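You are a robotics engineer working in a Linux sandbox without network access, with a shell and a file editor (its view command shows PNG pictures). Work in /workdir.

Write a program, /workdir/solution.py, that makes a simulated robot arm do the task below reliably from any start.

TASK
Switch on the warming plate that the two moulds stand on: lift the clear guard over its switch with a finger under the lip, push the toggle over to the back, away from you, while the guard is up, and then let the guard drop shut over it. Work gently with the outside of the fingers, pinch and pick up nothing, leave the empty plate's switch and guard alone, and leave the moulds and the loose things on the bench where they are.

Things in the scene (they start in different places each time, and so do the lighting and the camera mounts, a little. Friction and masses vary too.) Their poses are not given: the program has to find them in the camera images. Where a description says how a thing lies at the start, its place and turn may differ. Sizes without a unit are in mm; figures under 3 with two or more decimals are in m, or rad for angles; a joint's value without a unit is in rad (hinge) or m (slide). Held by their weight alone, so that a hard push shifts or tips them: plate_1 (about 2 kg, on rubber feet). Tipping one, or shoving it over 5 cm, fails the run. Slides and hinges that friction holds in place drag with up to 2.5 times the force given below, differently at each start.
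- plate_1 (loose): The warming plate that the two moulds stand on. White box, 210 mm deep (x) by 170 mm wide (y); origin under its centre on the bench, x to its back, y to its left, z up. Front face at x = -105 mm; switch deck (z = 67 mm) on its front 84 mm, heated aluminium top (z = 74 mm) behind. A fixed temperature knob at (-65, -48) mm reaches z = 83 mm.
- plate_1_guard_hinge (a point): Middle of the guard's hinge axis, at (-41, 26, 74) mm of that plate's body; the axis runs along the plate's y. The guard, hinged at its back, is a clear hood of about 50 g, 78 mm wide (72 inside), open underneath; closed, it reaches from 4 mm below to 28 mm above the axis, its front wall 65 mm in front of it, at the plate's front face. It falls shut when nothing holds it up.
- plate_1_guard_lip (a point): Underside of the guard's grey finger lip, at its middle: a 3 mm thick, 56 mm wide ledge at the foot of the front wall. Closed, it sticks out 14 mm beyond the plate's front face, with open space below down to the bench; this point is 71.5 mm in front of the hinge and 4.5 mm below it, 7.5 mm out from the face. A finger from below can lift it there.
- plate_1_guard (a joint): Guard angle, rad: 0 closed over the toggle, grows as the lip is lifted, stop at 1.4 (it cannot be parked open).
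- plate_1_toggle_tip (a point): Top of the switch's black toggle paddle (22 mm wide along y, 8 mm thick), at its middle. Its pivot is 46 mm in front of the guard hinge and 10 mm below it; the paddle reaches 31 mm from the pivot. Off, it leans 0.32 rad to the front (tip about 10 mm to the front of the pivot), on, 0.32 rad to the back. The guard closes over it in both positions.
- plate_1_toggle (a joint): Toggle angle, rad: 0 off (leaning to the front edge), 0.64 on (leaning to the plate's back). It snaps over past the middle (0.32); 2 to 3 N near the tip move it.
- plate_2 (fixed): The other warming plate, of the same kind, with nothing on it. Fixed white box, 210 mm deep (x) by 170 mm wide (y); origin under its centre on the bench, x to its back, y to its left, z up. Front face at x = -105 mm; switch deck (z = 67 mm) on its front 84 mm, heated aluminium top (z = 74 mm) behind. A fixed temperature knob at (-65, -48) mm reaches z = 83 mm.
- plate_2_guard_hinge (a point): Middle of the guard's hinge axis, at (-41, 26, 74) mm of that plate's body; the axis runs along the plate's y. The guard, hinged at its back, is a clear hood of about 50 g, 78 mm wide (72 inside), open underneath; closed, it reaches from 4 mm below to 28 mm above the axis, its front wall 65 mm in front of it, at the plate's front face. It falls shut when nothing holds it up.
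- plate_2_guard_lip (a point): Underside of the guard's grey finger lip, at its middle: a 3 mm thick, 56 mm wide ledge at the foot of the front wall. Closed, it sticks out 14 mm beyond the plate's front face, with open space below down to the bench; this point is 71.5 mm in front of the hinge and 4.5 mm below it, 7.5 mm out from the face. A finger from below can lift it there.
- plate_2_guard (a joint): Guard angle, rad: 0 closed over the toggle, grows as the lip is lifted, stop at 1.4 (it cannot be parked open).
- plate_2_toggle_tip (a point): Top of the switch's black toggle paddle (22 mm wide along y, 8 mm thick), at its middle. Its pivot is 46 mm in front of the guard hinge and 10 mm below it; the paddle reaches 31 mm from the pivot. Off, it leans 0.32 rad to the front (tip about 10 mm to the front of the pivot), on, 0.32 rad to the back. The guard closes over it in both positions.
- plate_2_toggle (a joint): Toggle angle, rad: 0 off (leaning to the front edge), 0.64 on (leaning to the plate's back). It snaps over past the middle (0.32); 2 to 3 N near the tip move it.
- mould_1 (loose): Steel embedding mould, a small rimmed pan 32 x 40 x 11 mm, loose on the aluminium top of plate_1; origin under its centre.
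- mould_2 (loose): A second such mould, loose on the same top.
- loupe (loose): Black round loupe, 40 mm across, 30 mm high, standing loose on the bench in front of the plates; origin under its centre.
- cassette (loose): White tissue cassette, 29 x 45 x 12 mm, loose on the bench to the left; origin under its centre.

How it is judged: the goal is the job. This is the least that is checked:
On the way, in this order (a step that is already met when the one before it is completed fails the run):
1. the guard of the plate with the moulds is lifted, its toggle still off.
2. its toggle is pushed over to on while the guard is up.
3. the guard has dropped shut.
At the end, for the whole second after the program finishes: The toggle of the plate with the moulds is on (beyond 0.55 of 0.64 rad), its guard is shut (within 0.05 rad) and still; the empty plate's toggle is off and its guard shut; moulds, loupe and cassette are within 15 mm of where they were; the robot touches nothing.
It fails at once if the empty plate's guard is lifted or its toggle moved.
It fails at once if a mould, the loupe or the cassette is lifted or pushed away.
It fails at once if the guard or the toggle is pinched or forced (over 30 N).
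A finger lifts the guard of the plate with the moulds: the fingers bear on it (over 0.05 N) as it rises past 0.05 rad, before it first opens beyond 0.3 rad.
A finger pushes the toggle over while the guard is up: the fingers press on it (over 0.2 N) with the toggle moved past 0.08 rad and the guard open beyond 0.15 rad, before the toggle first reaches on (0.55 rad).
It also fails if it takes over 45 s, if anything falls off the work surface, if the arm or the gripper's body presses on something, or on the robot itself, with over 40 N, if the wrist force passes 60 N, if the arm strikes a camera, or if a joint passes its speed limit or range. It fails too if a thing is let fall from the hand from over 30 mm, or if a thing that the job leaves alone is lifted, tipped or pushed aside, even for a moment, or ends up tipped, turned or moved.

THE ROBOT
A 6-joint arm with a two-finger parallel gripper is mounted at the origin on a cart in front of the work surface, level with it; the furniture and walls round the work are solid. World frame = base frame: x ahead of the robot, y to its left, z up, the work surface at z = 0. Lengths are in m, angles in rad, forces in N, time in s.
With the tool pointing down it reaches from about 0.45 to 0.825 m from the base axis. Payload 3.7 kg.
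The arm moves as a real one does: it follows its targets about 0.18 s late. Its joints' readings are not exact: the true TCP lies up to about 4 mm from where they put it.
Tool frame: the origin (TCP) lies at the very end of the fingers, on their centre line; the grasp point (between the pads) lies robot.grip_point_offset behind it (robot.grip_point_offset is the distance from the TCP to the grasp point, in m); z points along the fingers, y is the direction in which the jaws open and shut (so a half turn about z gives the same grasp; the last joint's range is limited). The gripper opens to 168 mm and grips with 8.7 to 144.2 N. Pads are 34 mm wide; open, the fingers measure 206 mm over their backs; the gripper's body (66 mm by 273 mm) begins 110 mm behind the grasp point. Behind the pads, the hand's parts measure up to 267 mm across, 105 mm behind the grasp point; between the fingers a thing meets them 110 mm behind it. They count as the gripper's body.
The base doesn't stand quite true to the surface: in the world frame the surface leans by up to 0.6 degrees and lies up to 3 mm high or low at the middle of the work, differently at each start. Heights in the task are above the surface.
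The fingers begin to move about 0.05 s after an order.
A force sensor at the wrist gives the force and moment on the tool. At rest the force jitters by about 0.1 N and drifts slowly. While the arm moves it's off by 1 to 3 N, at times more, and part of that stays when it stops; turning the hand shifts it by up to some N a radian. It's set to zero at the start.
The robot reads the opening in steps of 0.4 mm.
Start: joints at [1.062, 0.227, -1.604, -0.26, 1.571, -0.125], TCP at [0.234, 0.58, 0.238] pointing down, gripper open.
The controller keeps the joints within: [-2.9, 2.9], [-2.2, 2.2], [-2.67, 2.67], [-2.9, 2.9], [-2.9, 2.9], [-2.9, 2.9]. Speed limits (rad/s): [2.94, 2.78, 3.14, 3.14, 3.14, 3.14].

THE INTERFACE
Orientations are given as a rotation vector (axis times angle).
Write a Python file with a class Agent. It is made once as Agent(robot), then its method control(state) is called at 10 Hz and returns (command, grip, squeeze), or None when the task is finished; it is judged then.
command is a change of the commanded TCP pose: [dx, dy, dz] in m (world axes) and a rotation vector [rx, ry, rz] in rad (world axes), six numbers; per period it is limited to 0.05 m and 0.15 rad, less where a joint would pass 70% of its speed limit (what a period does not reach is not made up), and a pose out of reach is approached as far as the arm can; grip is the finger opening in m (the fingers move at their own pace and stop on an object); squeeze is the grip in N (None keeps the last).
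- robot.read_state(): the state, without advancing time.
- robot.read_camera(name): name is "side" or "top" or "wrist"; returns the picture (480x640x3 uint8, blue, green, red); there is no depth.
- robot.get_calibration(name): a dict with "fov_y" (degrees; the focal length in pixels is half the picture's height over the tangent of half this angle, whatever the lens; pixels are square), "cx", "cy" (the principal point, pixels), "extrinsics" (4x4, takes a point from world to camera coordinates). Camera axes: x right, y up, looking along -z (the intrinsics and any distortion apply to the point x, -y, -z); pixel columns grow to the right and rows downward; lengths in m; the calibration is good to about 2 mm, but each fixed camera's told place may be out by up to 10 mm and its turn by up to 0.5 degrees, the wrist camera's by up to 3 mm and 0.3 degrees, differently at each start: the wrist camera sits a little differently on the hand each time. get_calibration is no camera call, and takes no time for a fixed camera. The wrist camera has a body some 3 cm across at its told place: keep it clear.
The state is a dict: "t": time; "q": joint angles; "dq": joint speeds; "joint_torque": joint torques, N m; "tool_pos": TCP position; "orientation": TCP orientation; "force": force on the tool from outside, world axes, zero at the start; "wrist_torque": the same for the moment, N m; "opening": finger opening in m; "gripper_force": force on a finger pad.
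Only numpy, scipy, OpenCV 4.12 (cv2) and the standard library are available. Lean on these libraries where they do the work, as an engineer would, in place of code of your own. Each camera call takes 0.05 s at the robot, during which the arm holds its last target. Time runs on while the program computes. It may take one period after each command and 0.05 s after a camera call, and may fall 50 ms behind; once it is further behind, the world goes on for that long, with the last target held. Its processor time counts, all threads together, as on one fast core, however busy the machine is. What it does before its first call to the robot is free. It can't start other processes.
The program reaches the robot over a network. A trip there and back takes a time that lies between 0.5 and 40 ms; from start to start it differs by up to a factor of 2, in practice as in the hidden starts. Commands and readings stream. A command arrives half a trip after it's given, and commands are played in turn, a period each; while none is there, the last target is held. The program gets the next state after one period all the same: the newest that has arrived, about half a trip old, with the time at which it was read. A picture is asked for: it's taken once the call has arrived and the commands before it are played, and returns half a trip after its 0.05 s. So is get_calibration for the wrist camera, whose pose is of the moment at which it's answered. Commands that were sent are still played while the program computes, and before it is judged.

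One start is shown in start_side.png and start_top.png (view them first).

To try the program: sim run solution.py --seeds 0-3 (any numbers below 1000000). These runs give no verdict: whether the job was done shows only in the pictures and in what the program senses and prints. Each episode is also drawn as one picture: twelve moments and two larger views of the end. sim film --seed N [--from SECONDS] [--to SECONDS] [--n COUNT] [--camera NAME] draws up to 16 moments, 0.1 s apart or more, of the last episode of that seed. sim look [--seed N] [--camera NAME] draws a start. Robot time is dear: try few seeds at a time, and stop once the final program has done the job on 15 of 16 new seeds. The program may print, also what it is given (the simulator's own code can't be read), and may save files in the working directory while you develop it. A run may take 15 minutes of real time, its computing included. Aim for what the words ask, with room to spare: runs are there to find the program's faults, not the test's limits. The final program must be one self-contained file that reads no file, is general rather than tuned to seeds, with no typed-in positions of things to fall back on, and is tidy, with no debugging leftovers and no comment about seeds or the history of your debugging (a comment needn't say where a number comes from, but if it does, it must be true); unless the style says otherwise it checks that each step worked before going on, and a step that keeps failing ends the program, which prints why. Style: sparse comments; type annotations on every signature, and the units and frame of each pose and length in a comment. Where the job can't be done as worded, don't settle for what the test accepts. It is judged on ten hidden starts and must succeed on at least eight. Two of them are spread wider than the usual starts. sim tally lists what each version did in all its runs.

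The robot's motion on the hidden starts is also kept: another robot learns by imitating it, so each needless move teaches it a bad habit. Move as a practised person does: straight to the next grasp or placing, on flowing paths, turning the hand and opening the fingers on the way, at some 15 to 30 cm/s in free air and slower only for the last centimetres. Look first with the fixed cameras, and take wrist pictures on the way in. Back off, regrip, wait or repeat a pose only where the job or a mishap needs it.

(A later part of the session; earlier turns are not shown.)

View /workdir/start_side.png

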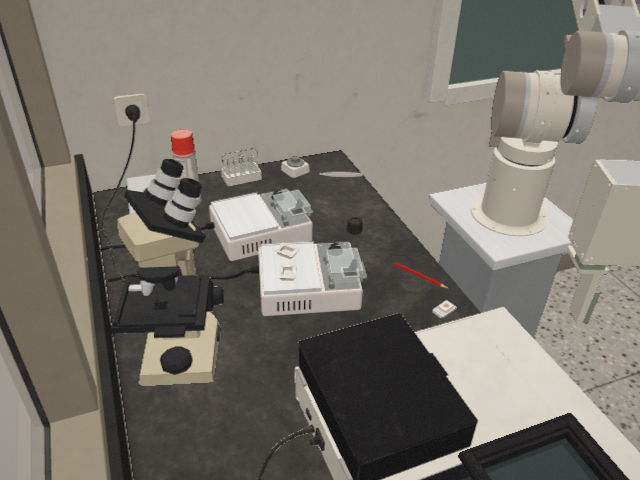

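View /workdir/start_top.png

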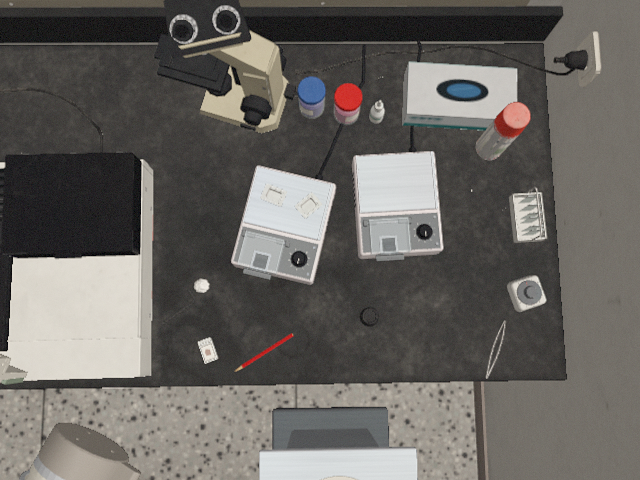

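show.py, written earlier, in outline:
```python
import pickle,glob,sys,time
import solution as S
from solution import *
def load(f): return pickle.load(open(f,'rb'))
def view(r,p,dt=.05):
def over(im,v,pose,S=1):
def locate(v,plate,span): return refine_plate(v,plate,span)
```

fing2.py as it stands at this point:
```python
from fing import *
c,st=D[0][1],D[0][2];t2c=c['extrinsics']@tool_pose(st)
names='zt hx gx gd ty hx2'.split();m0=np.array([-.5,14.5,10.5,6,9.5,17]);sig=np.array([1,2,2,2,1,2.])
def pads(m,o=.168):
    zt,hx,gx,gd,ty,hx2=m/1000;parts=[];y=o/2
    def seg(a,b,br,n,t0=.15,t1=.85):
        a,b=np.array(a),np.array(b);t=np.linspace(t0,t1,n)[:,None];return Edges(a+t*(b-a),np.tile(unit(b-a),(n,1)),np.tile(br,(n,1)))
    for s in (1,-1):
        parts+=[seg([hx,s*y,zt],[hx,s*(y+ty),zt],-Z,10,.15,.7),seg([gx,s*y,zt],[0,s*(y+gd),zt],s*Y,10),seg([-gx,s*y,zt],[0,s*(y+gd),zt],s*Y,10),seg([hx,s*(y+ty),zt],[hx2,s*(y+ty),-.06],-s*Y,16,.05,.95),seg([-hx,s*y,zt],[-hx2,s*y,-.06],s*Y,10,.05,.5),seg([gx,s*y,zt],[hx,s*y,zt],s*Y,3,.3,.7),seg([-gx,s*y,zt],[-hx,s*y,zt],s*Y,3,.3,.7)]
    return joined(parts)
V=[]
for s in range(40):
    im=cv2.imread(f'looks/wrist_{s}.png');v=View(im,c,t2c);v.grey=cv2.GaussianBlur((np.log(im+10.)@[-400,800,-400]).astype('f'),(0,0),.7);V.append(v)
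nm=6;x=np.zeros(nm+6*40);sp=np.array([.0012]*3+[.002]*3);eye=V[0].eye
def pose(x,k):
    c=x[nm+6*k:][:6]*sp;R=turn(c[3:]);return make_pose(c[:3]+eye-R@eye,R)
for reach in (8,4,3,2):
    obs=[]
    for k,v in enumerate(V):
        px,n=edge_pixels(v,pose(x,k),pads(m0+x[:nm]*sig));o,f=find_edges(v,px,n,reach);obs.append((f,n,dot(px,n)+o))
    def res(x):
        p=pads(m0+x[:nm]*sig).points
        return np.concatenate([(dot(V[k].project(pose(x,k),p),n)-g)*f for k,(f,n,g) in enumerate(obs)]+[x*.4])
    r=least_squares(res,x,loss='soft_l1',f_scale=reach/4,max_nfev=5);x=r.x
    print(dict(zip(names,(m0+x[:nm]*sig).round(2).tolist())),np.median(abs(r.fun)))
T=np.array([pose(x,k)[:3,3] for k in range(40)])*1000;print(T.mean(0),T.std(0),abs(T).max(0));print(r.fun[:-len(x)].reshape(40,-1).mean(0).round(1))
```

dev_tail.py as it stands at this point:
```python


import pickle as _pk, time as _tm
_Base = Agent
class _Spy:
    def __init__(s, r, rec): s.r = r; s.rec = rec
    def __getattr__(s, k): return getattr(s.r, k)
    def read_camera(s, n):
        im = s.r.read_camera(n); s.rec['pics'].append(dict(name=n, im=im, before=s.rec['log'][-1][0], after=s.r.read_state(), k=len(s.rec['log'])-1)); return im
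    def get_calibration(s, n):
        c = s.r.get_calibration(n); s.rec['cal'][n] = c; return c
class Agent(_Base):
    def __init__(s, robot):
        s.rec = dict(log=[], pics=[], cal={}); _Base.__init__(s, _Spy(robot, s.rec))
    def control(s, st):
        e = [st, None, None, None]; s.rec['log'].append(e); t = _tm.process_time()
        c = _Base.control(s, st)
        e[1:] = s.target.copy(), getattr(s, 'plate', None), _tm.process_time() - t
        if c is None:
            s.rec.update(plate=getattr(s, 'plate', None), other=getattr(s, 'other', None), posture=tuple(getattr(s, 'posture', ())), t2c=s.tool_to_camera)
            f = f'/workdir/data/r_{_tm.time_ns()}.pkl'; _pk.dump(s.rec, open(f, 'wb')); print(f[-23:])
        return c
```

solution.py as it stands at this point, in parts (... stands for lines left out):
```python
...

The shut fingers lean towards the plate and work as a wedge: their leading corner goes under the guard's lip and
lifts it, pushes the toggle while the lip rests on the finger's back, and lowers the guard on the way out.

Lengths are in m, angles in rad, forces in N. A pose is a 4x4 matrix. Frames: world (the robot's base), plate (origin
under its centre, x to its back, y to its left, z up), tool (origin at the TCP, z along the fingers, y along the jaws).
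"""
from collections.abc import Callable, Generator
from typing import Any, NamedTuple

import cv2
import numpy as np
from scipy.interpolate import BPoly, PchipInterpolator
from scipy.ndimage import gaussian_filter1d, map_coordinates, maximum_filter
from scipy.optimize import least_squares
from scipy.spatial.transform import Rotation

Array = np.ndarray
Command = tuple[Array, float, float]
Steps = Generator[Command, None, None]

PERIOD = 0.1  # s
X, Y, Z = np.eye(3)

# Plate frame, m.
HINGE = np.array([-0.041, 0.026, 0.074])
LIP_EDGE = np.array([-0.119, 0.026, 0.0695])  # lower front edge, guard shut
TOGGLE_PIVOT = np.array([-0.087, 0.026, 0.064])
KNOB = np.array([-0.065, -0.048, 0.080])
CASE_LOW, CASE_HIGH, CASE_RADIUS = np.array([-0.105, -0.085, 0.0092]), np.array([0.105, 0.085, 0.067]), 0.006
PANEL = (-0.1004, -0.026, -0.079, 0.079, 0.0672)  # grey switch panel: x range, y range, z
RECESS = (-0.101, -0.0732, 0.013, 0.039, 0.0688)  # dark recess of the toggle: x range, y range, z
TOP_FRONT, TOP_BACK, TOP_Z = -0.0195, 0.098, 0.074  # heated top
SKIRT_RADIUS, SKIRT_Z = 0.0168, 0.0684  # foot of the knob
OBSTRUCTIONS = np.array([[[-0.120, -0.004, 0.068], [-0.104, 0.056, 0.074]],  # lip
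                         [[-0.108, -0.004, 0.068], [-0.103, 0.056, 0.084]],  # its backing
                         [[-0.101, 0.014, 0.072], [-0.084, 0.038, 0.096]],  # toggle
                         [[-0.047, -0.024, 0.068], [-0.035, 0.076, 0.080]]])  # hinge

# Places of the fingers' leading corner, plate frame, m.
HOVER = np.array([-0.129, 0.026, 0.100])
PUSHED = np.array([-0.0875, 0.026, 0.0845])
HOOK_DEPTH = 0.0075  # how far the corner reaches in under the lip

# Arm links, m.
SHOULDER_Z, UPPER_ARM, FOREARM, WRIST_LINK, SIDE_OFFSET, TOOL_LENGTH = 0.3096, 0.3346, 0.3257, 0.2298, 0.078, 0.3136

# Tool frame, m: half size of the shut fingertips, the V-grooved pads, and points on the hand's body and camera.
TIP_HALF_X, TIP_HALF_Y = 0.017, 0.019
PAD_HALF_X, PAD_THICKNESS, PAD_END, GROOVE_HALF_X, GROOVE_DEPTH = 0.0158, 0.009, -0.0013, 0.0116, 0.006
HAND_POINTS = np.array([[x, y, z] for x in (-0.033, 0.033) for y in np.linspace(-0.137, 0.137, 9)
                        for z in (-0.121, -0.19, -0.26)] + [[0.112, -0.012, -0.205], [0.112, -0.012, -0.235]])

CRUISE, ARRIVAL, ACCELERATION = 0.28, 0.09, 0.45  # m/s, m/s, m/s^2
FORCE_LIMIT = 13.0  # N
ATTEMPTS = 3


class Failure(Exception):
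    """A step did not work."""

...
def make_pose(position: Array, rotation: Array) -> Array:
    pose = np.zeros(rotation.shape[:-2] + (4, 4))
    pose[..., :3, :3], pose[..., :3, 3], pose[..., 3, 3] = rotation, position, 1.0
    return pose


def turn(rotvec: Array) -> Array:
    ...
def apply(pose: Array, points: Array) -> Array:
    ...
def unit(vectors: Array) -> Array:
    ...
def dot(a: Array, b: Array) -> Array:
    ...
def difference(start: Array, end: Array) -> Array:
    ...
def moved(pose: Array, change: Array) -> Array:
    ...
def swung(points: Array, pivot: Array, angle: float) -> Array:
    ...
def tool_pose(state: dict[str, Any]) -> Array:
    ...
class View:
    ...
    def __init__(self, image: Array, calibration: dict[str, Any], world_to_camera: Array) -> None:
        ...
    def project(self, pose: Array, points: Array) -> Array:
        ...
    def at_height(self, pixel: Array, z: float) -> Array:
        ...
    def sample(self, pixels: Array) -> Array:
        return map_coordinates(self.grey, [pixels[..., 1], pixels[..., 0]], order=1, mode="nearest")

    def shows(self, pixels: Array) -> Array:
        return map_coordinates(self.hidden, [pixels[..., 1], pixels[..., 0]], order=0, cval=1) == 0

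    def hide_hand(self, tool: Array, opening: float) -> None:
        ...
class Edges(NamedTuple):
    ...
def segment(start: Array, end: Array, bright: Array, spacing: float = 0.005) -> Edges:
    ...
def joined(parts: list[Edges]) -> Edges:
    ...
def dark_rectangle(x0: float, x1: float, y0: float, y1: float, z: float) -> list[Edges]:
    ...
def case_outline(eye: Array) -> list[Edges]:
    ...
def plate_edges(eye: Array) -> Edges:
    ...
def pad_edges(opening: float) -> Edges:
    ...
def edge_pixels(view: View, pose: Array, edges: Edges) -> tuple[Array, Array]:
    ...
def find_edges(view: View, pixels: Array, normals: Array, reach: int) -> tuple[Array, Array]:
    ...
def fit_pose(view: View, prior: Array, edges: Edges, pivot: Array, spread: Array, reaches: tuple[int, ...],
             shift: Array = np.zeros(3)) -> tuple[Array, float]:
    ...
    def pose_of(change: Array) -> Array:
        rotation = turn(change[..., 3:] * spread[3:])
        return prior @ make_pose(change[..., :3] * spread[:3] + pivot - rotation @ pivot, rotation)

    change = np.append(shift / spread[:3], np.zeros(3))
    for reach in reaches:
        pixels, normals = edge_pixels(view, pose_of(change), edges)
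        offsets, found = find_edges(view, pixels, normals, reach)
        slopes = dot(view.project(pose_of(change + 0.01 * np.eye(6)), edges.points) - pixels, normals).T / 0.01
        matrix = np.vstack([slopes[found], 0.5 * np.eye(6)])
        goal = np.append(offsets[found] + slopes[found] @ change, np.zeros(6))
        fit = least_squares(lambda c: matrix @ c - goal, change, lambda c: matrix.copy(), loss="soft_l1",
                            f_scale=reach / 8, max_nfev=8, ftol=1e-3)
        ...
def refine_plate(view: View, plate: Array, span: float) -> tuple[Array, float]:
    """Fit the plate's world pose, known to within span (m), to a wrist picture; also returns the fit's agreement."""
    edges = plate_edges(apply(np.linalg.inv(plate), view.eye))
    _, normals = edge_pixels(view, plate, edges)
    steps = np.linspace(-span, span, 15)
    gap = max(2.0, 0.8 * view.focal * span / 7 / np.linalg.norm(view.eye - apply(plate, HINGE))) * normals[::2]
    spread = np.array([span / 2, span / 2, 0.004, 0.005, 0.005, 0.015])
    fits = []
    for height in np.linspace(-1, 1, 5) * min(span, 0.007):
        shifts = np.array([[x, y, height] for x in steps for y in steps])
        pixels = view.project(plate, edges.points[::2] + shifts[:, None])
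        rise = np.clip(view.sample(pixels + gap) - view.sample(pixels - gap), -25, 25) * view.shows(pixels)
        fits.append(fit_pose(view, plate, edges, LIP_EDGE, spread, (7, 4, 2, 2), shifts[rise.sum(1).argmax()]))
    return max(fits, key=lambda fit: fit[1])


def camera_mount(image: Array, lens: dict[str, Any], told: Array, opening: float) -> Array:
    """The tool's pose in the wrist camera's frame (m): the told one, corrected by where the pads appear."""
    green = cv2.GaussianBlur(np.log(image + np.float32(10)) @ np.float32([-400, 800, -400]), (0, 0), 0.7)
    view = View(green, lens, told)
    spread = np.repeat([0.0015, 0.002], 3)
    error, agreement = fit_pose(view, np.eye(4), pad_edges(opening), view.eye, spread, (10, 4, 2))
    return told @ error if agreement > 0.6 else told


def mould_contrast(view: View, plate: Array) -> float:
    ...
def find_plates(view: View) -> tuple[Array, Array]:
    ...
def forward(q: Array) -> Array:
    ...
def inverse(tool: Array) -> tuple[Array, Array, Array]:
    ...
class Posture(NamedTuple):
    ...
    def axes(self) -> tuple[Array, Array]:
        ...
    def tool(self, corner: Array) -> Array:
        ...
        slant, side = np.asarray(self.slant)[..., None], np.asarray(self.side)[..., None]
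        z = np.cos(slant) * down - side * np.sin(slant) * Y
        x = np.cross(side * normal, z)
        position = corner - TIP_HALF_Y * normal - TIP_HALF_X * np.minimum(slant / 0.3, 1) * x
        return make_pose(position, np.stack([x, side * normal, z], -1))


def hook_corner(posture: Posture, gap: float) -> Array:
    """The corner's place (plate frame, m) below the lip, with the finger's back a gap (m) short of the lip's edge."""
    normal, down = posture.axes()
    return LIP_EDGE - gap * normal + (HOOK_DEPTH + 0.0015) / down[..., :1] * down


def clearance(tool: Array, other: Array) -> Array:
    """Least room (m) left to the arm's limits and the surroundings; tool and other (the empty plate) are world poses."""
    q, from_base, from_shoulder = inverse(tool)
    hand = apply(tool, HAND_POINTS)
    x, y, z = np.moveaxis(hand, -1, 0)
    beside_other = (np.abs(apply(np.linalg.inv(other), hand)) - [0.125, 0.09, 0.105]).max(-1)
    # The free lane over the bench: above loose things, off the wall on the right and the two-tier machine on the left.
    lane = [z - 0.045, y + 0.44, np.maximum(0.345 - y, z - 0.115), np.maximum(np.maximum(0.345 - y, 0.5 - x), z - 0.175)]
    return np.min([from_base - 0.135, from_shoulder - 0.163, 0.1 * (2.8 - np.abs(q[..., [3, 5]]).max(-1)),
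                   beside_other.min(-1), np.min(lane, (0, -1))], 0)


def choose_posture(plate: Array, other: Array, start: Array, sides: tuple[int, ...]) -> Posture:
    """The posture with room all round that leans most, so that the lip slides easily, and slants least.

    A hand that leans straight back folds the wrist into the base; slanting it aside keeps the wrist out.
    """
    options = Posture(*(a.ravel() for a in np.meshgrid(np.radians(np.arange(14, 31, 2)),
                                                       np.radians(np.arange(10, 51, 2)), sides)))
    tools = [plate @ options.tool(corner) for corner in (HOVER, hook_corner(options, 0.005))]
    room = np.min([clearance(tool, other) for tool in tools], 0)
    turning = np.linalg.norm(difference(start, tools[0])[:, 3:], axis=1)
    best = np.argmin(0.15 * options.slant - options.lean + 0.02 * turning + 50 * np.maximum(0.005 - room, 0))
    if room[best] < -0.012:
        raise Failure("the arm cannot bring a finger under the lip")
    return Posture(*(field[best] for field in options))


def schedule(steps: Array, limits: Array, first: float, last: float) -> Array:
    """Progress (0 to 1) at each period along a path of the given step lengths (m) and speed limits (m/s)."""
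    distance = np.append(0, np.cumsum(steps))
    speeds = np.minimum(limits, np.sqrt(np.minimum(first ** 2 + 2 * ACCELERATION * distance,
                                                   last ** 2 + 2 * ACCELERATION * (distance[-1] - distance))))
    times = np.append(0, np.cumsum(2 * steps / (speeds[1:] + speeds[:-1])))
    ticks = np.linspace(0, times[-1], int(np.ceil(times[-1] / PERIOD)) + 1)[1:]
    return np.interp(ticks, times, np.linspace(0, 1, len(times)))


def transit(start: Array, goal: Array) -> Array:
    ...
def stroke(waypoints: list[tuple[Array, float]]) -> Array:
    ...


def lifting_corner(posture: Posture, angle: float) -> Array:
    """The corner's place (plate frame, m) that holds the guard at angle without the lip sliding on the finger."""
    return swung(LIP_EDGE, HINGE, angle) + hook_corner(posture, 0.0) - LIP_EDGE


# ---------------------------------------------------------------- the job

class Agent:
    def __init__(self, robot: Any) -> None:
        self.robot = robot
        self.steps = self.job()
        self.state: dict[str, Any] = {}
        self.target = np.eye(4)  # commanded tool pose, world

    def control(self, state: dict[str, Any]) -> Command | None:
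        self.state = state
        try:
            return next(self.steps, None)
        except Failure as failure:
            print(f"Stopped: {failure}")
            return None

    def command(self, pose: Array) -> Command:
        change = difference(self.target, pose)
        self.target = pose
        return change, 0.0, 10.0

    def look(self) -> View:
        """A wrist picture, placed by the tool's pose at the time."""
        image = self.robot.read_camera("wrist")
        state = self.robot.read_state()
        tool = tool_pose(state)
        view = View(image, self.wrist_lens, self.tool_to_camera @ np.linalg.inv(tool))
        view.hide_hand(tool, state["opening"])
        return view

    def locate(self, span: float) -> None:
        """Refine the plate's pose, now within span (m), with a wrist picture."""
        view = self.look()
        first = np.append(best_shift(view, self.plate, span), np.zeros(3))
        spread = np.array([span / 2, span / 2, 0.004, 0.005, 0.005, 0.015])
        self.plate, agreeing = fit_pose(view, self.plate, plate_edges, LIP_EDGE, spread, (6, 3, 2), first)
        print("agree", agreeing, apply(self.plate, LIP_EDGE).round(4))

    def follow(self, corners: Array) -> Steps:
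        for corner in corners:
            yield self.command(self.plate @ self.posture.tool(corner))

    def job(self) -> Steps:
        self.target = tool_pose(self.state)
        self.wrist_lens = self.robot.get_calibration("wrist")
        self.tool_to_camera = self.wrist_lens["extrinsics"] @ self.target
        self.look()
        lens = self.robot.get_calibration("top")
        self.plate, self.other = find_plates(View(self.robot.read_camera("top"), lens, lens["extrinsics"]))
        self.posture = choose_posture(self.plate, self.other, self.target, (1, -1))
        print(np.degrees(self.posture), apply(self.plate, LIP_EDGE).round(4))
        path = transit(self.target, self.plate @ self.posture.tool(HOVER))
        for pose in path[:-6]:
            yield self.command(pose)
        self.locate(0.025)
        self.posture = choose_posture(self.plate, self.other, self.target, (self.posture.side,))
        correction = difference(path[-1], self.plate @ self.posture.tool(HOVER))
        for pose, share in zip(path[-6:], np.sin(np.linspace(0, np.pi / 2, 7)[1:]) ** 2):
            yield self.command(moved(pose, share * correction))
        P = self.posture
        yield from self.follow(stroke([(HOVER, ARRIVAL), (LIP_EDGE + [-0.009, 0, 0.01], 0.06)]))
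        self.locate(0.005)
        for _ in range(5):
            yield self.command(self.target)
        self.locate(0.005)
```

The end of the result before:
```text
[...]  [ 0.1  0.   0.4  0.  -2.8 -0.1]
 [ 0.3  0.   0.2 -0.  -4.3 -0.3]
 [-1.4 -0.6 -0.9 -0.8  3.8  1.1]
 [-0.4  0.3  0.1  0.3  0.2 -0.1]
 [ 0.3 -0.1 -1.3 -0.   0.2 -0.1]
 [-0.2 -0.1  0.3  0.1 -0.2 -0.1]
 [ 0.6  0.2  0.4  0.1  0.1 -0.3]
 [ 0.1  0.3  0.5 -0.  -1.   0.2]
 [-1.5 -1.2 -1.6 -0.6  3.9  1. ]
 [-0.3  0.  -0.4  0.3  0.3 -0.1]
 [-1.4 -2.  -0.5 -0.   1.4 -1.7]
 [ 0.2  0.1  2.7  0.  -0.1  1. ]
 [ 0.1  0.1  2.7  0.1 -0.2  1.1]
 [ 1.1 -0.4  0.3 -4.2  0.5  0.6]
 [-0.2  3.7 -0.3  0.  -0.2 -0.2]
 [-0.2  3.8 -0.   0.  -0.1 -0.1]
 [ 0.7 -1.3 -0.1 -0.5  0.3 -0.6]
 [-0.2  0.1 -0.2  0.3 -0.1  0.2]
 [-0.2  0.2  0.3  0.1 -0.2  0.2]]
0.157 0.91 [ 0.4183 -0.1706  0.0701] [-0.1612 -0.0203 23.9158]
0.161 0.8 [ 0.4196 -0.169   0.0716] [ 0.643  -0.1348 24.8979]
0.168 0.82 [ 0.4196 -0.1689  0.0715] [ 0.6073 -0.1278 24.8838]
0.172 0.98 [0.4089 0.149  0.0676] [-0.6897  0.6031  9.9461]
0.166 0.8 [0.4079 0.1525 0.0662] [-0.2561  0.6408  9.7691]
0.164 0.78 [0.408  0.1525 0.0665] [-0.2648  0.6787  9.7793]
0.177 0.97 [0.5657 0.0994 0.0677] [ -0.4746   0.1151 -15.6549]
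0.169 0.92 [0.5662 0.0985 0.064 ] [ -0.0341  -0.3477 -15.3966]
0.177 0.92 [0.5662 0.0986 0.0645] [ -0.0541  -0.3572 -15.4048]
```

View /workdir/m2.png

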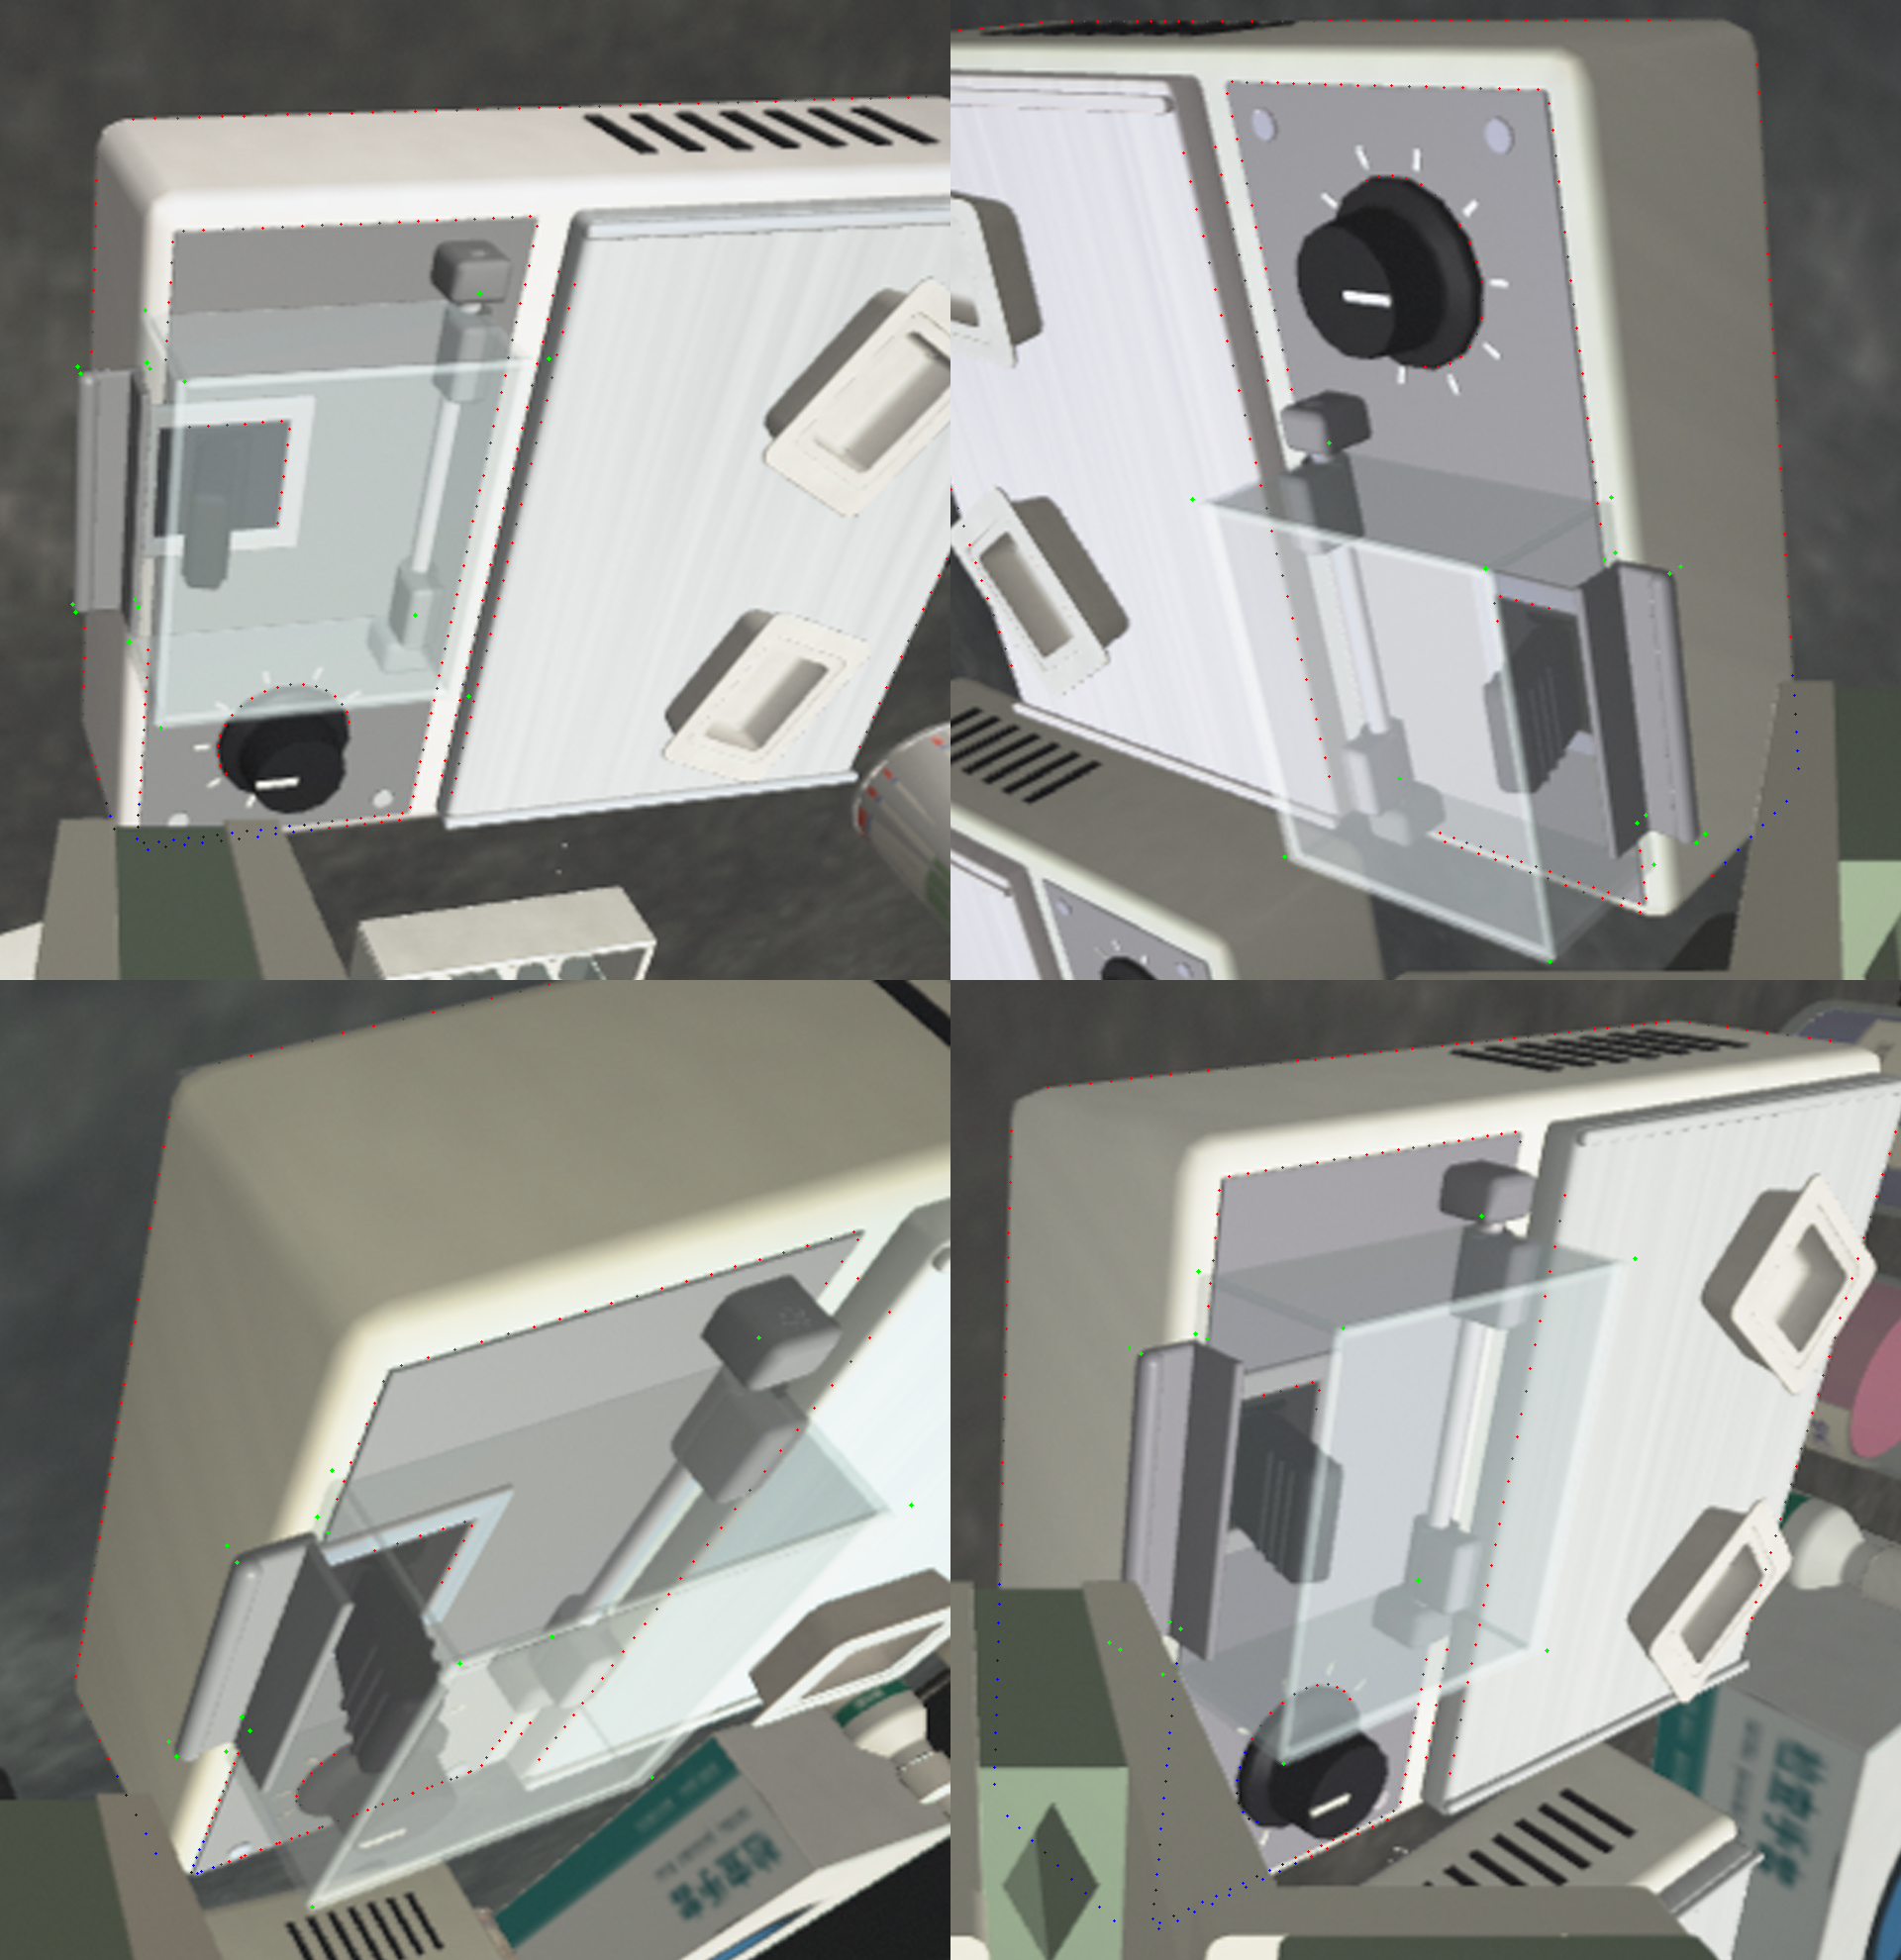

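```bash
cd /workdir; python3 - <<'E'
s=open('solution.py').read()
def sub(a,b,new):
    global s
    i=s.index(a);j=s.index(b,i) if b else len(s);s=s[:i]+new+s[j:]
s=s.replace("0.0092]), np.array([0.105, 0.085, 0.067]), 0.006","0.0097]), np.array([0.105, 0.085, 0.067]), 0.0055")
s=s.replace("(-0.1004, -0.026, -0.079, 0.079, 0.0672)","(-0.1006, -0.026, -0.0791, 0.0791, 0.0674)").replace("(-0.101, -0.0732, 0.013, 0.039, 0.0688)","(-0.101, -0.0735, 0.0129, 0.0391, 0.0692)").replace("-0.0195, 0.098, 0.074","-0.0189, 0.0997, 0.074").replace("0.0168, 0.0684","0.0168, 0.0685")
s=s.replace('''        return map_coordinates(self.grey, [pixels[..., 1], pixels[..., 0]], order=1, mode="nearest")''','''        grid = np.atleast_3d(pixels.astype(np.float32).T).T
        return cv2.remap(self.grey, grid, None, cv2.INTER_LINEAR, borderMode=cv2.BORDER_REPLICATE).reshape(pixels.shape[:-1])'''.replace("np.atleast_3d(pixels.astype(np.float32).T).T","pixels.astype(np.float32).reshape(len(pixels), -1, 2)"))
s=s.replace('''        return map_coordinates(self.hidden, [pixels[..., 1], pixels[..., 0]], order=0, cval=1) == 0''','''        grid = pixels.astype(np.float32).reshape(len(pixels), -1, 2)
        return cv2.remap(self.hidden, grid, None, cv2.INTER_NEAREST, borderValue=1).reshape(pixels.shape[:-1]) == 0''').replace("map_coordinates, ","")
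sub("    fits = []\n","\n\ndef camera_mount",'''    fits = []
    for height in np.linspace(-1, 1, 5) * min(span, 0.007):
        shifts = np.array([[x, y, height] for x in steps for y in steps])
        pixels = view.project(plate, edges.points[::2] + shifts[:, None])
        rise = np.clip(view.sample(pixels + gap) - view.sample(pixels - gap), -25, 25) * view.shows(pixels)
        fits.append((rise.sum(1).max(), shifts[rise.sum(1).argmax()]))
    starts = sorted(fits, key=lambda fit: -fit[0])[:3]
    return max((fit_pose(view, plate, edges, LIP_EDGE, spread, (7, 4, 2), shift) for _, shift in starts),
               key=lambda fit: fit[1])
'''.replace("fits","matches"))
s=s.replace("max_nfev=8","max_nfev=5")
sub("def hook_corner","def clearance",'''def hook_corner(posture: Posture, gap: float) -> Array:
    """The corner's place (plate frame, m) under the shut lip, with the finger's back a gap (m) short of its edge."""
    lean = np.asarray(posture.lean)[..., None]
    return LIP_EDGE + HOOK_DEPTH * X - (HOOK_DEPTH * np.cos(lean) + gap) / np.sin(lean) * Z


''')
s=s.replace("hook_corner(options, 0.005)","hook_corner(options, HOOK_GAP)")
s=s.replace("reaches in under the lip\n","reaches in under the lip\nHOOK_GAP = 0.0025  # between the finger's back and the lip before the lift\n").replace("[-0.0875, 0.026, 0.0845]","[-0.0875, 0.026, 0.085]")
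s=s.replace("PERIOD = 0.1  # s\n","PERIOD, EXPOSURE = 0.1, 0.05  # s\n")
s=s.replace("FORCE_LIMIT =","SETTLING_OFFSET = 0.0015 * Z  # where the arm comes to rest relative to its target, world, m\nFORCE_LIMIT =")
sub("def schedule","# ---------------------------------------------------------------- the job",'''def schedule(steps: Array, limits: Array) -> Array:
    """Progress (0 to 1) at each period along a path, given its steps (m) and the speed limits (m/s) at their ends."""
    distance = np.append(0, np.cumsum(steps))
    speeds = np.sqrt((limits ** 2 + 2 * ACCELERATION * np.abs(distance[:, None] - distance)).min(1))
    times = np.append(0, np.cumsum(2 * steps / (speeds[1:] + speeds[:-1])))
    ticks = np.linspace(0, times[-1], max(2, round(times[-1] / PERIOD)) + 1)
    return np.interp(ticks, times, np.linspace(0, 1, len(times)))


def transit(start: Array, goal: Array) -> Array:
    """World poses of the tool, one a period, on a swing of the joints from start that ends descending on goal."""
    q_start, q_goal, q_above = (inverse(pose)[0] for pose in (start, goal, moved(goal, np.append(0.01 * Z, 0 * Z))))
    q_high = q_goal + 11 * (q_above - q_goal)
    q_high[2] = max(q_high[2], -2.62)
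    curve = BPoly(np.array([q_start, 0.4 * q_start + 0.6 * q_high, q_high, q_goal])[:, None], [0, 1])
    poses = forward(curve(np.linspace(0, 1, 120)))
    change = difference(poses[:-1], poses[1:])
    steps = np.maximum(np.linalg.norm(change[:, :3], axis=1), 0.22 * np.linalg.norm(change[:, 3:], axis=1))
    bend = np.linalg.norm(np.diff(unit(change[:, :3]), axis=0), axis=1) / steps[1:]  # 1/m
    limits = np.minimum(CRUISE, np.sqrt(ACCELERATION / (bend + 1e-6)))
    return forward(curve(schedule(steps, np.concatenate([[0], limits, [ARRIVAL]]))))


def stroke(waypoints: list[tuple[Array, float]]) -> Array:
    """Corner places, one a period, on a smooth line through (place, speed) pairs; plate frame, m and m/s."""
    places, speeds = (np.array(column) for column in zip(*waypoints))
    knots = np.append(0, np.cumsum(np.linalg.norm(np.diff(places, axis=0), axis=1)))
    curve, dense = PchipInterpolator(knots, places), np.linspace(0, knots[-1], 100)
    steps = np.linalg.norm(np.diff(curve(dense), axis=0), axis=1)
    return curve(knots[-1] * schedule(steps, np.sqrt(np.interp(dense, knots, speeds ** 2))))


def holding_corner(posture: Posture, angle: float, overlap: float) -> Array:
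    """The corner's place (plate frame, m) with the guard at angle, its lip resting overlap (m) up the finger's back."""
    return swung(LIP_EDGE, HINGE, angle) + overlap * posture.axes()[1]


''')
sub("class Agent",None,'''class Agent:
    def __init__(self, robot: Any) -> None:
        self.robot = robot
        self.steps = self.job()

    def control(self, state: dict[str, Any]) -> Command | None:
        self.state = state
        try:
            return next(self.steps, None)
        except Failure as failure:
            print(f"Stopped: {failure}")
            return None

    def command(self, pose: Array) -> Command:
        """The command that takes the tool to a world pose, with the fingers shut."""
        change = difference(self.target, pose)
        self.target = pose
        return change, 0.0, 10.0

    def tool_at(self, corner: Array) -> Array:
        """Targets for the tool (world poses) that bring the leading corner to corner (plate frame, m)."""
        tool = self.plate @ self.posture.tool(corner)
        return make_pose(tool[..., :3, 3] - SETTLING_OFFSET, tool[..., :3, :3])

    def follow(self, poses: Array, merge: int = 3) -> Steps:
        """Go along world poses, closing any gap to the first over merge periods."""
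        gap = difference(poses[0], self.target)
        for k, pose in enumerate(poses[1:], 1):
            yield self.command(moved(pose, np.cos(np.pi / 2 * min(k / merge, 1)) ** 2 * gap))

    def look(self) -> View:
        """A wrist picture, placed by the tool's pose as the exposure began."""
        image = self.robot.read_camera("wrist")
        after = self.robot.read_state()
        share = 1 - EXPOSURE / max(after["t"] - self.state["t"], EXPOSURE)
        tool = moved(tool_pose(self.state), share * difference(tool_pose(self.state), tool_pose(after)))
        view = View(image, self.lens, self.mount @ np.linalg.inv(tool))
        view.hide_hand(tool, after["opening"])
        return view

    def locate(self, span: float) -> None:
        """Refine the plate's pose, now within span (m), with a wrist picture."""
        self.plate, agreement = refine_plate(self.look(), self.plate, span)
        print("agree", round(agreement, 2), apply(self.plate, LIP_EDGE).round(4))

    def job(self) -> Steps:
        self.target = tool_pose(self.state)  # last commanded tool pose, world
        self.lens = self.robot.get_calibration("wrist")
        self.mount = camera_mount(self.robot.read_camera("wrist"), self.lens, self.lens["extrinsics"] @ self.target,
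                                  self.state["opening"])
        lens = self.robot.get_calibration("top")
        self.plate, self.other = find_plates(View(self.robot.read_camera("top"), lens, lens["extrinsics"]))
        self.posture = choose_posture(self.plate, self.other, self.target, (1, -1))
        print(np.degrees(self.posture), apply(self.plate, LIP_EDGE).round(4))
        path = transit(self.target, self.tool_at(HOVER))
        yield from self.follow(path[:-4])
        self.locate(0.025)
        self.posture = choose_posture(self.plate, self.other, self.target, (self.posture.side,))
        P = self.posture
        before = LIP_EDGE + [-0.009, 0, 0.014]
        rest = moved(path[-5:], difference(path[-1], self.tool_at(HOVER)))
        yield from self.follow(np.vstack([rest, self.tool_at(stroke([(HOVER, ARRIVAL), (before, 0.07)]))[1:]]), 5)
        self.locate(0.007)
        low = hook_corner(P, HOOK_GAP)
        overlap = HOOK_DEPTH / np.sin(P.lean)
        top = holding_corner(P, 0.44, overlap)
        yield from self.follow(self.tool_at(stroke([(before, 0.07), (LIP_EDGE - 0.008 * X, 0.07), (low + [-0.007, 0, 0.002], 0.04),
            (low - 0.0015 * X, 0.03), (low + 0.004 * Z, 0.035)] + [(holding_corner(P, a, overlap), 0.06) for a in (0.1, 0.25)] + [(top, 0.04)])))
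        self.look()
        yield from self.follow(self.tool_at(stroke([(top, 0.04), (PUSHED + [-0.0125, 0, 0.0015], 0.035), (PUSHED - 0.003 * X, 0.03), (PUSHED, 0.0)])))
        back = self.tool_at(stroke([(PUSHED, 0.0), (PUSHED - 0.005 * X, 0.05), (holding_corner(P, 0.42, 0.014), 0.06), (holding_corner(P, 0.25, 0.008), 0.06), (holding_corner(P, 0.08, 0.0), 0.04), (LIP_EDGE + [-0.008, 0, 0.009], 0.06), (HOVER - 0.01 * Z, 0.08), (HOVER, 0.0)]))
        yield from self.follow(back[:3])
        self.look()
        yield from self.follow(back[2:])
        yield self.command(self.target)
        self.look()
''')
s=s.replace("from collections.abc import Callable, Generator","from collections.abc import Generator")
open('solution.py','w').write(s)
E
sed -i 's/t2c=s.tool_to_camera/m=s.mount/' dev_tail.py; python3 show.py 3; cat solution.py dev_tail.py > dev.py; sim run dev.py --seeds 3
cat > tr.py <<'E'
from show import *
np.set_printoptions(precision=1,suppress=True,linewidth=170)
r=load(sorted(glob.glob('data/r_*'))[-int(sys.argv[1])]);P=Posture(*r['posture']);L=r['log'];Pl=np.linalg.inv(r['plate']);c=apply(np.linalg.inv(P.tool(np.zeros(3))),np.zeros(3))
ks=[p['k'] for p in r['pics']];print(np.degrees(P[:2]))
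for i in range(ks[2]-2,len(L)):
    st=L[i][0];print('%.2f'%st['t'],apply(Pl@L[i][1],c)*1000,apply(Pl@tool_pose(st),c)*1000,Pl[:3,:3]@st['force'],'pic %.3f'%L[i][3] if i in ks else '')
E
python3 tr.py 1
```

```text
0.099 0.98 [ 0.4182 -0.1703  0.0682] [ 0.0733  0.249  23.9414]
0.081 0.8 [ 0.4199 -0.1688  0.0713] [ 0.6314  0.0625 24.9164]
0.095 0.81 [ 0.4198 -0.1688  0.0712] [ 0.6008  0.0583 24.9324]
0.092 0.98 [0.4094 0.1482 0.0667] [-0.7286  0.8877  9.8791]
0.078 0.8 [0.4082 0.1524 0.066 ] [-0.2462  0.7825  9.7679]
0.074 0.78 [0.4081 0.1525 0.0663] [-0.2423  0.784   9.7818]
0.078 0.98 [0.5668 0.0978 0.0652] [ -0.2842   0.107  -15.5923]
0.079 0.93 [0.5664 0.0983 0.0638] [ -0.0387  -0.1523 -15.4   ]
0.08 0.92 [0.5664 0.0984 0.0643] [ -0.0528  -0.1754 -15.4071]
seed 3: stopped at 2.69 s: the program stopped with an error, or used up its computing time (2.69 s)
  peaks (forces smoothed over 0.04 s; joint_speed as a share of its limit): {'wrist_N': 1.05, 'joint_speed': 0.27}
  printed:
    Traceback (most recent call last):
      File "/workdir/dev.py", line 548, in control
        c = _Base.control(s, st)
      File "/workdir/dev.py", line 464, in control
        return next(self.steps, None)
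      File "/workdir/dev.py", line 517, in job
        yield from self.follow(np.vstack([rest, self.tool_at(stroke([(HOVER, ARRIVAL), (before, 0.07)]))[1:]]), 5)
                                                ~~~~~~~~~~~~^^^^^^^^^^^^^^^^^^^^^^^^^^^^^^^^^^^^^^^^^^^^
      File "/workdir/dev.py", line 477, in tool_at
        tool = self.plate @ self.posture.tool(corner)
                            ~~~~~~~~~~~~~~~~~^^^^^^^^
      File "/workdir/dev.py", line 380, in tool
        return make_pose(position, np.stack([x, side * normal, z], -1))
      File "/workdir/dev.py", line 70, in make_pose
        pose[..., :3, :3], pose[..., :3, 3], pose[..., 3, 3] = rotation, position, 1.0
                           ~~~~^^^^^^^^^^^^
    ValueError: could not broadcast input array from shape (3,3) into shape (3,)
    [30.         10.         57.29577951] [0.5688 0.0917 0.0695]
    agree 0.93 [0.5664 0.0978 0.0645]
seed 3 drawn, picture: /workdir/pics/film_8_3.png
1 run
[30. 10.]
2.22 [-162.8  149.5  186.7] [-197.6  215.3  201. ] [0.3 0.1 0.6] 
2.32 [-152.3  124.6  180.9] [-183.3  192.   196.7] [ 1.5 -0.4 -0.9] 
2.42 [-143.5   98.8  173.6] [-170.4  168.   192. ] [-0.1 -1.   2.4] pic 0.082
2.58 [-136.6   72.5  163.4] [-155.1  132.9  183.4] [-0.3 -0.8 -2.3] 
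2.67 [-132.5   50.4  149.9] [-147.1  115.   180.4] [ 0.1  1.8 -1. ] 
2.77 [-131.1   36.1  133.9] [-139.1   92.4  174. ] [ 1.4 -0.5  1.1] 
2.88 [-131.7   29.7  118.9] [-133.    68.9  162.9] [ 0.7 -2.4 -0.4] 
2.98 [-132.8   28.1  107.7] [-129.9   49.5  148. ] [ 0.6 -2.2 -0.7] 
3.08 [-132.8   28.    99.9] [-130.    36.7  131. ] [-1.6 -3.  -0.3] 
3.17 [-132.9   27.9   93.1] [-131.7   30.   115.7] [-0.3  0.5 -1.8] 
3.27 [-132.9   27.8   87.1] [-133.6   27.2  104.5] [-0.8  0.  -1.9] 
3.38 [-132.9   27.8   87.1] [-133.5   26.7   97.6] [-0.4 -0.6 -0.7] pic 0.081
3.54 [-132.9   27.8   87.1] [-133.5   26.5   88.7] [-0.9  0.2 -1.2] 
3.64 [-132.9   27.8   87.1] [-133.2   26.7   87.5] [-0.3 -0.5 -0.9] 
3.74 [-132.9   27.8   87.1] [-132.3   27.1   88.5] [-0.1  0.1  0.1] 
3.84 [-132.9   27.8   87.1] [-132.    27.5   88.8] [-0.3 -0.1 -0.2] 
3.94 [-132.9   27.8   87.1] [-132.2   27.7   88.4] [-0.4  0.2 -0.3] pic 0.056
```

```bash
cd /workdir; sed -i 's/pose = np.zeros(rotation.shape\[:-2\] + (4, 4))/pose = np.zeros(np.broadcast_shapes(position.shape[:-1], rotation.shape[:-2]) + (4, 4))/' solution.py
cat > mock.py <<'E'
from show import *
p0=load(glob.glob('data/p0*')[0])
class R:
    def __init__(s,k): s.k=k;s.st=dict(p0['st'])
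    def get_calibration(s,n): return p0[n][1]
    def read_camera(s,n): return cv2.imread(f'looks/top_{s.k}.png') if n=='top' else p0['wrist'][0]
    def read_state(s): return s.st
S.refine_plate=lambda v,p,s:(p,1.)
if hasattr(S,'guard_angle'):
    S.guard_angle=lambda v,p:(.4 if apply(np.linalg.inv(p),a.target[:3,3])[0]>-.138 and apply(np.linalg.inv(p),a.target[:3,3])[2]<.09 else 0.);S.toggle_is_on=lambda v,p:True
for k in range(int(sys.argv[1])):
    r=R(k);a=Agent(r);T=[]
    while (c:=a.control(r.st)) is not None: T.append(a.target)
    T=np.array(T);q,u,d=inverse(T);D=difference(T[:-1],T[1:])
    print(k,len(T),np.degrees(a.posture[:2]),'clr %.4f q3 %.3f u %.3f dq %.2f dp %.3f dr %.2f acc %.2f'%(clearance(T,a.other).min(),q[:,2].min(),u.min(),abs(np.diff(q,axis=0)).max(),np.linalg.norm(D[:,:3],axis=1).max(),np.linalg.norm(D[:,3:],axis=1).max(),np.linalg.norm(np.diff(D[:,:3],axis=0),axis=1).max()*100))
E
python3 mock.py 10 | grep -v -e agree -e '^\[' && cat solution.py dev_tail.py > dev.py && sim run dev.py --seeds 3 && python3 tr.py 1
```

```text
0 62 [30. 10.] clr 0.0156 q3 -2.365 u 0.250 dq 0.09 dp 0.027 dr 0.04 acc 0.66
1 79 [30. 10.] clr 0.0139 q3 -1.900 u 0.378 dq 0.05 dp 0.028 dr 0.06 acc 0.66
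2 74 [30. 22.] clr 0.0073 q3 -2.620 u 0.168 dq 0.09 dp 0.028 dr 0.10 acc 0.66
3 68 [30. 10.] clr 0.0268 q3 -2.366 u 0.248 dq 0.08 dp 0.028 dr 0.03 acc 0.66
4 75 [30. 14.] clr 0.0134 q3 -2.601 u 0.168 dq 0.08 dp 0.028 dr 0.10 acc 0.70
5 76 [30. 20.] clr 0.0013 q3 -2.639 u 0.161 dq 0.09 dp 0.028 dr 0.10 acc 0.70
6 68 [30. 28.] clr 0.0078 q3 -2.619 u 0.157 dq 0.10 dp 0.028 dr 0.05 acc 0.66
7 74 [30. 10.] clr 0.0182 q3 -2.419 u 0.232 dq 0.08 dp 0.028 dr 0.03 acc 0.66
8 64 [26. 40.] clr 0.0050 q3 -2.613 u 0.172 dq 0.10 dp 0.027 dr 0.06 acc 0.61
9 73 [30. 24.] clr 0.0043 q3 -2.630 u 0.164 dq 0.09 dp 0.028 dr 0.11 acc 0.66
seed 3: ran (8.55 s)
  peaks (forces smoothed over 0.04 s; joint_speed as a share of its limit): {'wrist_N': 13.7, 'joint_speed': 0.27}
  printed:
    [30.         10.         57.29577951] [0.5688 0.0917 0.0695]
    agree 0.93 [0.5664 0.0978 0.0645]
    agree 0.93 [0.5664 0.0982 0.0635]
    1799226453318977751.pkl
seed 3 drawn, picture: /workdir/pics/film_9_3.png
1 run
[30. 10.]
2.43 [-138.1   63.6  161.9] [-163.7  129.8  181.6] [ 0.3 -0.9  1.9] 
2.53 [-132.3   45.7  152.3] [-152.5  105.4  176.4] [-0.2 -1.   1. ] 
2.63 [-128.8   33.7  141. ] [-142.9   81.7  169.7] [ 2.  -0.1 -1.7] pic 0.111
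2.79 [-127.5   27.1  127.7] [-133.9   52.1  155.4] [ 0.7 -2.2 -1.8] 
2.89 [-127.5   24.7  112.3] [-129.8   41.7  149.8] [-0.5 -0.6  0.3] 
2.99 [-128.5   25.1   99.9] [-127.    33.2  140.1] [ 0.  -1.1  0.5] 
3.09 [-128.3   25.6   90.7] [-126.2   27.5  125.7] [-1.8 -2.1 -0.7] 
3.19 [-127.9   25.6   82.9] [-127.6   24.7  110.1] [-1.  -1.  -2.1] 
3.29 [-127.6   25.7   75.6] [-128.5   23.5   97.6] [-0.3 -0.8 -1.7] pic 0.080
3.46 [-127.    25.9   68.2] [-128.4   23.4   84.5] [-0.7 -0.6 -1.7] 
3.56 [-125.2   26.    61.6] [-127.1   24.6   81.6] [-0.7  0.1  0.7] 
3.66 [-122.6   26.    56.5] [-126.1   25.5   76.1] [ 0.1 -0.6  0.3] 
3.76 [-119.5   26.    52.8] [-125.6   25.8   68.4] [-0.3  0.2 -0.4] 
3.86 [-116.1   26.    50.8] [-124.1   25.8   61.6] [-1.   0.2 -1.3] 
3.96 [-112.8   26.    50.1] [-121.6   25.9   56.4] [-0.2 -0.1 -0.4] 
4.06 [-111.6   26.    53. ] [-118.4   26.    53.1] [ 0.1 -0.9 -0.2] 
4.16 [-111.5   26.    56.9] [-115.1   26.    51.8] [ 0.6 -0.1 -1. ] 
4.26 [-111.6   26.    62.1] [-113.    25.9   52. ] [ 0.4 -0.2 -0.9] 
4.36 [-111.2   26.    68.1] [-111.9   26.    54.5] [ 0.3 -1.3 -1.1] 
4.46 [-110.2   26.    74.1] [-111.    26.5   59.6] [-0.5 -0.4 -0.2] 
4.56 [-109.    26.    79.7] [-111.    26.5   64.9] [-2.4 -0.6 -1.3] 
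4.66 [-107.5   26.    84.6] [-110.6   26.5   70.6] [-5.5 -1.2 -0.2] 
4.76 [-106.    26.    88.7] [-109.8   26.5   76.1] [-9.3 -1.7 -0. ] 
4.86 [-103.    26.    86.4] [-108.7   26.6   81.4] [-10.2  -1.5   1. ] pic 0.013
5.02 [-99.8  26.   84.9] [-106.5   26.6   88.5] [-10.6  -1.6   3.4] 
5.12 [-96.5  26.   84.2] [-105.    26.9   89.1] [-9.4 -0.4  3. ] 
5.22 [-93.4  26.   83.7] [-102.5   27.    87.7] [-11.5   0.1   3. ] 
5.32 [-90.4  26.   83.5] [-99.8  26.9  85.9] [-11.2   0.2   3.3] 
5.42 [-88.2  26.   83.5] [-96.8  26.8  84.9] [-11.6   0.5   2.9] 
5.52 [-87.5  26.   83.5] [-93.7  26.8  84.5] [-11.5   0.6   2.2] 
5.62 [-88.8  26.   83.5] [-91.1  26.7  84.4] [-10.8   0.5   2.3] 
5.72 [-92.5  26.   83.5] [-89.4  26.7  84.4] [-10.7   0.9   3. ] 
5.82 [-97.6  26.   84.7] [-89.2  26.7  84.4] [-10.2   0.8   2.9] pic 0.015
5.98 [-102.7   26.    86.9] [-91.2  25.9  84.2] [ 0.2  0.  -0.3] 
6.08 [-108.3   26.    87.7] [-94.5  25.7  84.2] [ 0.4 -0.2 -1.4] 
6.18 [-112.    26.    82.9] [-99.2  25.9  85.4] [ 0.7 -0.6 -0.6] 
6.28 [-115.3   26.    78.1] [-104.    26.3   87.6] [-0.2  0.   0.3] 
6.38 [-118.5   26.    74.4] [-107.9   26.9   87.7] [0.1 0.3 0.4] 
6.48 [-122.9   26.    74.9] [-111.9   26.8   83.2] [-0.  -0.3  0.5] 
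6.58 [-127.4   26.    77.8] [-116.2   26.2   77. ] [-0.2  0.2 -0.5] 
6.68 [-128.8   26.    84.5] [-120.7   25.6   73.5] [-0.5  0.1 -1.5] 
6.78 [-129.   26.   92.] [-125.    25.6   74.4] [-0.  -0.1 -2.3] 
6.88 [-129.    26.    96.9] [-127.5   26.    79.5] [-0.5 -0.2 -2. ] 
6.98 [-129.    26.    98.5] [-128.1   26.4   87.5] [ 0.2  0.2 -0.6] 
7.08 [-129.    26.    98.5] [-127.7   26.7   95.3] [ 0.4 -0.2  0.4] 
7.18 [-129.    26.    98.5] [-127.7   26.7   99.3] [ 0.  -0.   0.3] pic 0.009
```

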